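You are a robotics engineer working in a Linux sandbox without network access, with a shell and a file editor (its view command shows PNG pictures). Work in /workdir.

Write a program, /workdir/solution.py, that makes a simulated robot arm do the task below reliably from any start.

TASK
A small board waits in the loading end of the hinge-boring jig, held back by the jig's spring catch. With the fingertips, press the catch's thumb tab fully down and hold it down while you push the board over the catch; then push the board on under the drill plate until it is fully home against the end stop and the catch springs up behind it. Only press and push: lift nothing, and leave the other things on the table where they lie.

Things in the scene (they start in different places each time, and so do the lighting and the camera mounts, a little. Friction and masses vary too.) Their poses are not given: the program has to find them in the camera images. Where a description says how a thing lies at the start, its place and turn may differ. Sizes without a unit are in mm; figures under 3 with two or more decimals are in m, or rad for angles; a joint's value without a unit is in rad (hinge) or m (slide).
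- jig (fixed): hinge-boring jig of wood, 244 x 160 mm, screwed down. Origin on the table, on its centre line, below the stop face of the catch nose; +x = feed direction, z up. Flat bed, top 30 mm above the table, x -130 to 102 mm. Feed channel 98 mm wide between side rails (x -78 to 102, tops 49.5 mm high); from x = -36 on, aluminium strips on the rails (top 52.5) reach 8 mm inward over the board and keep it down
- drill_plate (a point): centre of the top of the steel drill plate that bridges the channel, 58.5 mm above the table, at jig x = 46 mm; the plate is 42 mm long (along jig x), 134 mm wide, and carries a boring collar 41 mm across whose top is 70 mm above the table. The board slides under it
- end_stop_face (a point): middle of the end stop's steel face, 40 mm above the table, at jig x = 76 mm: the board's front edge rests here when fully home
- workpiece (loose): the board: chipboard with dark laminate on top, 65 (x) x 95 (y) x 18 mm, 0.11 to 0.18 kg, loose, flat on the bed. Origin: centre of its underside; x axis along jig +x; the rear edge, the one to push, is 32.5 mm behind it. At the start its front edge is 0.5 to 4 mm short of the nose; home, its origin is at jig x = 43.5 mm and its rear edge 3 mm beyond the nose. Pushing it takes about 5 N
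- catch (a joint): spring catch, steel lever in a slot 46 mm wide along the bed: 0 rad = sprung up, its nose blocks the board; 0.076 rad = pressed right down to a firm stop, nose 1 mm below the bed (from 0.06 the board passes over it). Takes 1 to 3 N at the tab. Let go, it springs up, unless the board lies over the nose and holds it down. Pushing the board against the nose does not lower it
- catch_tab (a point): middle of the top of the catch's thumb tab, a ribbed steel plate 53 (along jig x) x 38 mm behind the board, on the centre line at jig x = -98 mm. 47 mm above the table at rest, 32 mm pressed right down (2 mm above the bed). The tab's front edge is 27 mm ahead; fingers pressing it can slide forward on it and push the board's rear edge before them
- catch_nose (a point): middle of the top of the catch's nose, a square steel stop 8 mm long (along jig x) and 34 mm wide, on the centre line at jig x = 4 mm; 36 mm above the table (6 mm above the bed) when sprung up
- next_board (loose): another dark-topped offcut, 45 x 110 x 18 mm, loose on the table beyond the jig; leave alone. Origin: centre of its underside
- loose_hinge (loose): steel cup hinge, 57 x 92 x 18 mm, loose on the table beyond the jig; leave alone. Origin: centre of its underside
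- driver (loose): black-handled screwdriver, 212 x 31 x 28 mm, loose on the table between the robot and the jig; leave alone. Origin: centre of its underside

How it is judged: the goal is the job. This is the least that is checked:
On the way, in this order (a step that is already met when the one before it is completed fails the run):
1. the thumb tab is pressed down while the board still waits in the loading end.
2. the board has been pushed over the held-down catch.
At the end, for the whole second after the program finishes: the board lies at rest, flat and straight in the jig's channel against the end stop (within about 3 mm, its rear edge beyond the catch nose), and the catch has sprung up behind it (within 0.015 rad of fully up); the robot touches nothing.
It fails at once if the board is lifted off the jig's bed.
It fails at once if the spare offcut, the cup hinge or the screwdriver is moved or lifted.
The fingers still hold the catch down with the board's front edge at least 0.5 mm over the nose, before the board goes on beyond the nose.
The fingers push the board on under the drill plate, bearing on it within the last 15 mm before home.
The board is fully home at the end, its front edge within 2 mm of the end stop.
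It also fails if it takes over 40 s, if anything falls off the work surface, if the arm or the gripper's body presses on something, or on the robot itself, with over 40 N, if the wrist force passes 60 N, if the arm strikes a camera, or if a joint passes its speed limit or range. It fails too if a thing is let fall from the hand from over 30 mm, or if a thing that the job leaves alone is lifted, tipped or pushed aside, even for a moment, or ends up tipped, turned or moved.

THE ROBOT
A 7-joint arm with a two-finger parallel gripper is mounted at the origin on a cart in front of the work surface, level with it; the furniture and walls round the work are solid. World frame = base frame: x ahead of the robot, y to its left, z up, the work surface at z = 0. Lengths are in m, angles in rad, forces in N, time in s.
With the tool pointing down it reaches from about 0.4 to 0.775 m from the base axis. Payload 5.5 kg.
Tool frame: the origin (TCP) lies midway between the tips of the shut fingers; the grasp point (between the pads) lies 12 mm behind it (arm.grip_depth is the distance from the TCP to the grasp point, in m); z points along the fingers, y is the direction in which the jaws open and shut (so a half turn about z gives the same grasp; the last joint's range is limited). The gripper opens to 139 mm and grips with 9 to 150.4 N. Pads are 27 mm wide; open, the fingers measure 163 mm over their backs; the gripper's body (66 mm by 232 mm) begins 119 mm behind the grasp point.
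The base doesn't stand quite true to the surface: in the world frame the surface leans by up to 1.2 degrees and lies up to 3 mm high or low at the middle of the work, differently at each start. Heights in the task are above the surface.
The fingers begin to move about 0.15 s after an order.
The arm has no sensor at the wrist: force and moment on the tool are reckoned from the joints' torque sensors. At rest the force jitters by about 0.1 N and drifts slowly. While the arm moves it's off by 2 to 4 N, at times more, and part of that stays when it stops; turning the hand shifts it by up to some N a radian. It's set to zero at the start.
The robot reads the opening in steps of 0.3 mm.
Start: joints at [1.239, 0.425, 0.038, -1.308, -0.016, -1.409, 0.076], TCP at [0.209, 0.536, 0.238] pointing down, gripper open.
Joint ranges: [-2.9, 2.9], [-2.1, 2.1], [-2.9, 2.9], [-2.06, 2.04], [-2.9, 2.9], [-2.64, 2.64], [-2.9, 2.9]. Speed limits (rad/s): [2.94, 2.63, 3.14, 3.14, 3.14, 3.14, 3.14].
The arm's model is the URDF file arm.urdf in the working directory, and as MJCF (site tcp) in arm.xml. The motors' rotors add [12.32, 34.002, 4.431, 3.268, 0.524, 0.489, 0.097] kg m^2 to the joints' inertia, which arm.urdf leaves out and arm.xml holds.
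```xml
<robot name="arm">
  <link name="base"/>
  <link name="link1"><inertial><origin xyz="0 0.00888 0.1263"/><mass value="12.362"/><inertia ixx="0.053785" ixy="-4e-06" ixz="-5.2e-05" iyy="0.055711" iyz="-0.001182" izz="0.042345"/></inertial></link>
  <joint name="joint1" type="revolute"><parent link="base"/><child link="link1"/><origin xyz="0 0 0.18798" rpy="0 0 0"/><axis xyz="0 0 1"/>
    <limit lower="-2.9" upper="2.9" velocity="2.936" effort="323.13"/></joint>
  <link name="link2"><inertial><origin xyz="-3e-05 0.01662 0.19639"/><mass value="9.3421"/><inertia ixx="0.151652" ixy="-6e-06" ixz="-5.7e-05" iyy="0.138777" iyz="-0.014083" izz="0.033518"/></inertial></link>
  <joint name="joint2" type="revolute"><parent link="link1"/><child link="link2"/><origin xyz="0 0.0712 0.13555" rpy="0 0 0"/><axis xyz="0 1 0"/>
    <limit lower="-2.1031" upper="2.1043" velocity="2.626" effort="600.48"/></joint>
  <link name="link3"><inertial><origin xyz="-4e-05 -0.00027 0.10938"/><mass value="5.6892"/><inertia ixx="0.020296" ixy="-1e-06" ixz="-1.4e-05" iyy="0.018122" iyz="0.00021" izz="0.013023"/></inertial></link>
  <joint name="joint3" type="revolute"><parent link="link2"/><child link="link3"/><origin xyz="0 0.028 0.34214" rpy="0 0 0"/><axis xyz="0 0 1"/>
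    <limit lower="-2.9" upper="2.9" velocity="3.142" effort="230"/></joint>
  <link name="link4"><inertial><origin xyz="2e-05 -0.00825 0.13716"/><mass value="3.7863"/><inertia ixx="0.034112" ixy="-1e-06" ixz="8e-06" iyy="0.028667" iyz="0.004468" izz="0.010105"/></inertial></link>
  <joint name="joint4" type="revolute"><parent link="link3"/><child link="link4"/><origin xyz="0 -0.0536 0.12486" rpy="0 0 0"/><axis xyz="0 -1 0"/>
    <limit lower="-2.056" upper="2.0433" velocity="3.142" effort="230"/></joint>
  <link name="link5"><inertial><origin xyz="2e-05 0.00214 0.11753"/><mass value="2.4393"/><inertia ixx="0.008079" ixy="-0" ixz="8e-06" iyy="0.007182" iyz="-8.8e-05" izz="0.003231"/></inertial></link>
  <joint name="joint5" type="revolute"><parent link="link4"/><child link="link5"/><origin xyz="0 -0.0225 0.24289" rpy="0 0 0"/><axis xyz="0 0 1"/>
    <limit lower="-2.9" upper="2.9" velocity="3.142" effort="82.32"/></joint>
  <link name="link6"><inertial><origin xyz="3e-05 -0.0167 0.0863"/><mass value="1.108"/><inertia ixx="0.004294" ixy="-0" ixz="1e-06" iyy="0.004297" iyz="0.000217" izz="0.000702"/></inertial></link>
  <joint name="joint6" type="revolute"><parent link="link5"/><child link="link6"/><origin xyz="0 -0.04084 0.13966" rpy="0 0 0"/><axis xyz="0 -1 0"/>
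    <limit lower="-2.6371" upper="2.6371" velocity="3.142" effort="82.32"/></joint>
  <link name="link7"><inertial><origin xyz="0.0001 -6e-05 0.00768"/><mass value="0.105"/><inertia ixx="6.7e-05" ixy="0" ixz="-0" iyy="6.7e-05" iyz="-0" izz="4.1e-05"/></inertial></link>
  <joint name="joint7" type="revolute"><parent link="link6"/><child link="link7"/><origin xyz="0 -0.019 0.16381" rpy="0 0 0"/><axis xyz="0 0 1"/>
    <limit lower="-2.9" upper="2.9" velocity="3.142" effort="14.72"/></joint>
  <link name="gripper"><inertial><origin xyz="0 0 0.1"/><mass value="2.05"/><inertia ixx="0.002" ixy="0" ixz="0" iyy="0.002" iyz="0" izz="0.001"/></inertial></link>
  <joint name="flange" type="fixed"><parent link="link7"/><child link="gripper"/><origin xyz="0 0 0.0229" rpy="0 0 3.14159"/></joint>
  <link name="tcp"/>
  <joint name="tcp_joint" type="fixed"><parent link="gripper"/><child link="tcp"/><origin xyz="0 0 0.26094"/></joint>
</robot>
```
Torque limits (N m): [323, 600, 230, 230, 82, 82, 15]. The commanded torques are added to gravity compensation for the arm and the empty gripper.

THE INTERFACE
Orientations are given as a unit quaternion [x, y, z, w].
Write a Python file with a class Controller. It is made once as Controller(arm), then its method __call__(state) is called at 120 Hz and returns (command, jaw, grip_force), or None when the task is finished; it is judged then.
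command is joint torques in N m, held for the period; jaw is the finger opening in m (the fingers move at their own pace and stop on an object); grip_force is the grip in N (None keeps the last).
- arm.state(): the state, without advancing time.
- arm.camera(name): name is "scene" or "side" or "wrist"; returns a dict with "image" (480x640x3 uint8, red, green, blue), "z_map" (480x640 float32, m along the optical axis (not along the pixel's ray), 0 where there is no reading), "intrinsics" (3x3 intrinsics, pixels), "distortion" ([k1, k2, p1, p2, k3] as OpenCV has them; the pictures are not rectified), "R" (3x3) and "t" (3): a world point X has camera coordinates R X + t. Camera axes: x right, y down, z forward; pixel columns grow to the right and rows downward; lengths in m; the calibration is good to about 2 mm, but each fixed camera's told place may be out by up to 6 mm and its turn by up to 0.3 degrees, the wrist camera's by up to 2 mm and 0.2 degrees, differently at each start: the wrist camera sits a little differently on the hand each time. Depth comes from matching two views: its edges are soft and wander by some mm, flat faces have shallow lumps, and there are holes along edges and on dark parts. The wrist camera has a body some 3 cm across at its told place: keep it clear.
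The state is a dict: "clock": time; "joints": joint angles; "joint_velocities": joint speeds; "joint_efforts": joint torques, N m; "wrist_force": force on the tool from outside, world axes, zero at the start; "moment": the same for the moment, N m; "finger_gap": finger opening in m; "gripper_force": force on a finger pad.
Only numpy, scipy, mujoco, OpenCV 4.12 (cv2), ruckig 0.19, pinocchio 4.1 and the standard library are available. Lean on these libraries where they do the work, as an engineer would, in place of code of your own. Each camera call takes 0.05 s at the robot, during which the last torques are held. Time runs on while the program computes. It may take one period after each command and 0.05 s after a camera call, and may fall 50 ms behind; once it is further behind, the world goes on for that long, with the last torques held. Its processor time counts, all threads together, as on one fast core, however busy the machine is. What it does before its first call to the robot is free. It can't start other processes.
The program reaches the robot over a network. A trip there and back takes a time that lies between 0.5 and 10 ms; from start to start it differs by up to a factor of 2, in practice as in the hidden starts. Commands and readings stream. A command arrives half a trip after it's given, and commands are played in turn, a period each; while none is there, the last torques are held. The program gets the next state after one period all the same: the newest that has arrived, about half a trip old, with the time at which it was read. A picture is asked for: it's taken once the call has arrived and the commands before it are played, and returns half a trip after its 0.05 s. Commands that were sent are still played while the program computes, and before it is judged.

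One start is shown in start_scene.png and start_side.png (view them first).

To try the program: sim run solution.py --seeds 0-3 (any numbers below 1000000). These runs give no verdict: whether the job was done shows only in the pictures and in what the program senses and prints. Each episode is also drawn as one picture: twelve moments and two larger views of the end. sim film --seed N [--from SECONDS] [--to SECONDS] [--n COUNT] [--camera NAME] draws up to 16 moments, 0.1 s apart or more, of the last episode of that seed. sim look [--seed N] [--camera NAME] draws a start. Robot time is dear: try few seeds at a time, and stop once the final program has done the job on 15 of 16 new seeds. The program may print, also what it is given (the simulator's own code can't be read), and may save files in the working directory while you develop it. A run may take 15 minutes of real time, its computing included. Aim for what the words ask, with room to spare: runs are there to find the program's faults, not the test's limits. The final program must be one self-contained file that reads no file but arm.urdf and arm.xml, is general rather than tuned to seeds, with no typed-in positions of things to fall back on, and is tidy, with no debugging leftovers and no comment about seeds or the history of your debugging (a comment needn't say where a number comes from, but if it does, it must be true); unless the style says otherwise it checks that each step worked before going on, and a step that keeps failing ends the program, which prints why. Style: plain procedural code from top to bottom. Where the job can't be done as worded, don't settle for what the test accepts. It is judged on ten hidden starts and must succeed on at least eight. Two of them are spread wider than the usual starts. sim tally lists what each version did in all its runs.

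View /workdir/start_scene.png

View /workdir/start_side.png

```bash
cd /workdir; ls -la; cat arm.xml; sim --help; nproc
```

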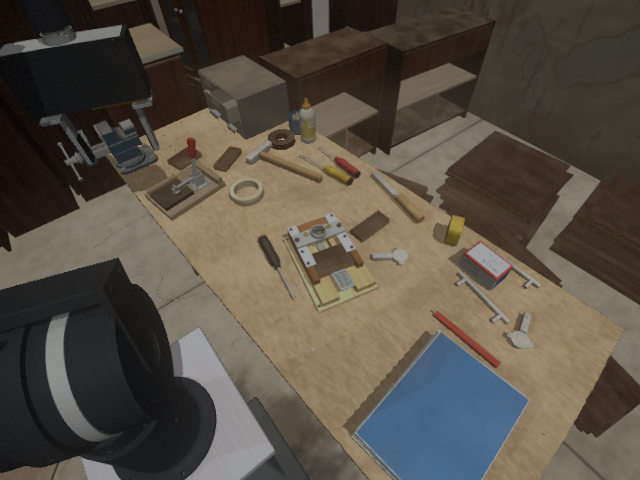

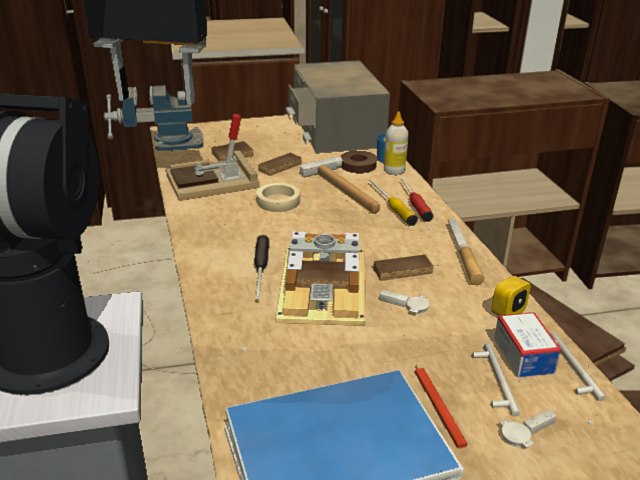

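```text
total 856
drwxr-xr-x  3 agent agent   4096 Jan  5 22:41 .
drwxr-xr-x 23 root  root    4096 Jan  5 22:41 ..
-rw-r--r--  1 agent agent   3478 Jan  1  1970 arm.urdf
-rw-r--r--  1 agent agent   2420 Jan  1  1970 arm.xml
drwxr-xr-x  2 agent agent   4096 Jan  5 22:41 pics
-rw-r--r--  1 agent agent 431589 Jan  1  1970 start_scene.png
-rw-r--r--  1 agent agent 421703 Jan  1  1970 start_side.png
<mujoco model="arm">
  <compiler angle="radian" eulerseq="XYZ"/>
  <worldbody>
    <body name="link1" pos="0 0 0.18798" euler="0 0 0">
      <joint name="joint1" axis="0 0 1" range="-2.9 2.9" armature="12.3"/>
      <inertial pos="0 0.00888 0.1263" mass="12.362" fullinertia="0.053785 0.055711 0.042345 -4e-06 -5.2e-05 -0.001182"/>
      <body name="link2" pos="0 0.0712 0.13555" euler="0 0 0">
        <joint name="joint2" axis="0 1 0" range="-2.1031 2.1043" armature="34"/>
        <inertial pos="-3e-05 0.01662 0.19639" mass="9.3421" fullinertia="0.151652 0.138777 0.033518 -6e-06 -5.7e-05 -0.014083"/>
        <body name="link3" pos="0 0.028 0.34214" euler="0 0 0">
          <joint name="joint3" axis="0 0 1" range="-2.9 2.9" armature="4.43"/>
          <inertial pos="-4e-05 -0.00027 0.10938" mass="5.6892" fullinertia="0.020296 0.018122 0.013023 -1e-06 -1.4e-05 0.00021"/>
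          <body name="link4" pos="0 -0.0536 0.12486" euler="0 0 0">
            <joint name="joint4" axis="0 -1 0" range="-2.056 2.0433" armature="3.27"/>
            <inertial pos="2e-05 -0.00825 0.13716" mass="3.7863" fullinertia="0.034112 0.028667 0.010105 -1e-06 8e-06 0.004468"/>
            <body name="link5" pos="0 -0.0225 0.24289" euler="0 0 0">
              <joint name="joint5" axis="0 0 1" range="-2.9 2.9" armature="0.524"/>
              <inertial pos="2e-05 0.00214 0.11753" mass="2.4393" fullinertia="0.008079 0.007182 0.003231 -0 8e-06 -8.8e-05"/>
              <body name="link6" pos="0 -0.04084 0.13966" euler="0 0 0">
                <joint name="joint6" axis="0 -1 0" range="-2.6371 2.6371" armature="0.489"/>
                <inertial pos="3e-05 -0.0167 0.0863" mass="1.108" fullinertia="0.004294 0.004297 0.000702 -0 1e-06 0.000217"/>
                <body name="link7" pos="0 -0.019 0.16381" euler="0 0 0">
                  <joint name="joint7" axis="0 0 1" range="-2.9 2.9" armature="0.0973"/>
                  <inertial pos="0.0001 -6e-05 0.00768" mass="0.105" fullinertia="6.7e-05 6.7e-05 4.1e-05 0 -0 -0"/>
                  <body name="gripper" pos="0 0 0.0229" euler="0 0 3.14159">
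                    <inertial pos="0 0 0.100" mass="2.05" diaginertia="0.002 0.002 0.001"/>
                    <site name="tcp" pos="0 0 0.26094"/>
                  </body>
                </body>
              </body>
            </body>
          </body>
        </body>
      </body>
    </body>
  </worldbody>
</mujoco>usage: sim [-h] {run,look,film,tally} ...

positional arguments:
  {run,look,film,tally}

options:
  -h, --help            show this help message and exit
4
```

```bash
cd /workdir; for c in run look film tally; do sim $c --help; done; ls pics; sim tally; python -c "
import cv2
for n,b in (('scene',(260,190,420,320)),('side',(250,210,410,340))):
    i=cv2.imread(f'start_{n}.png')[b[1]:b[3],b[0]:b[2]]
    cv2.imwrite(f'/tmp/{n}.png',cv2.resize(i,None,fx=6,fy=6,interpolation=cv2.INTER_CUBIC))
"; python -c "import matplotlib; print(matplotlib.__version__)"
```

View /tmp/side.png

```text
usage: sim run [-h] [--seeds SEEDS] [--film] program

positional arguments:
  program

options:
  -h, --help     show this help message and exit
  --seeds SEEDS
  --film
usage: sim look [-h] [--seed SEED] [--camera CAMERA]

options:
  -h, --help       show this help message and exit
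  --seed SEED
  --camera CAMERA
usage: sim film [-h] [--seed SEED] [--from START] [--to STOP] [--n N]
                [--camera CAMERA]

options:
  -h, --help       show this help message and exit
  --seed SEED
  --from START
  --to STOP
  --n N
  --camera CAMERA
usage: sim tally [-h] [program]

positional arguments:
  program

options:
  -h, --help  show this help message and exit
no runs yet
Traceback (most recent call last):
  File "<string>", line 1, in <module>
    import matplotlib; print(matplotlib.__version__)
    ^^^^^^^^^^^^^^^^^
ModuleNotFoundError: No module named 'matplotlib'
```

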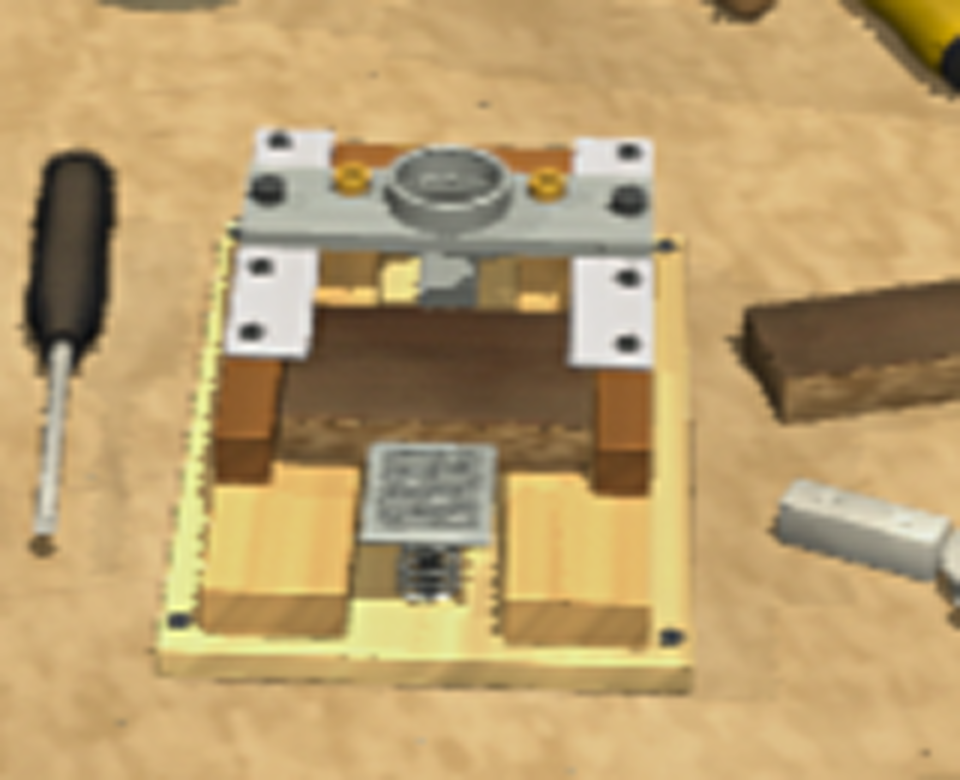

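```bash
cd /workdir; for s in 1 2 3 4 5; do sim look --seed $s --camera side; done; sim look --seed 1 --camera wrist; ls pics
```

```text
picture: /workdir/pics/look_1.png
picture: /workdir/pics/look_2.png
picture: /workdir/pics/look_3.png
picture: /workdir/pics/look_4.png
picture: /workdir/pics/look_5.png
picture: /workdir/pics/look_6.png
look_1.png
look_2.png
look_3.png
look_4.png
look_5.png
look_6.png
```

```bash
cd /workdir; python -c "
import cv2,numpy as np
I=[cv2.resize(cv2.imread(f'pics/look_{i}.png'),(640,480)) for i in range(1,7)]
cv2.imwrite('/tmp/m.png',np.vstack([np.hstack(I[:3]),np.hstack(I[3:])]))"
```

View /tmp/m.png

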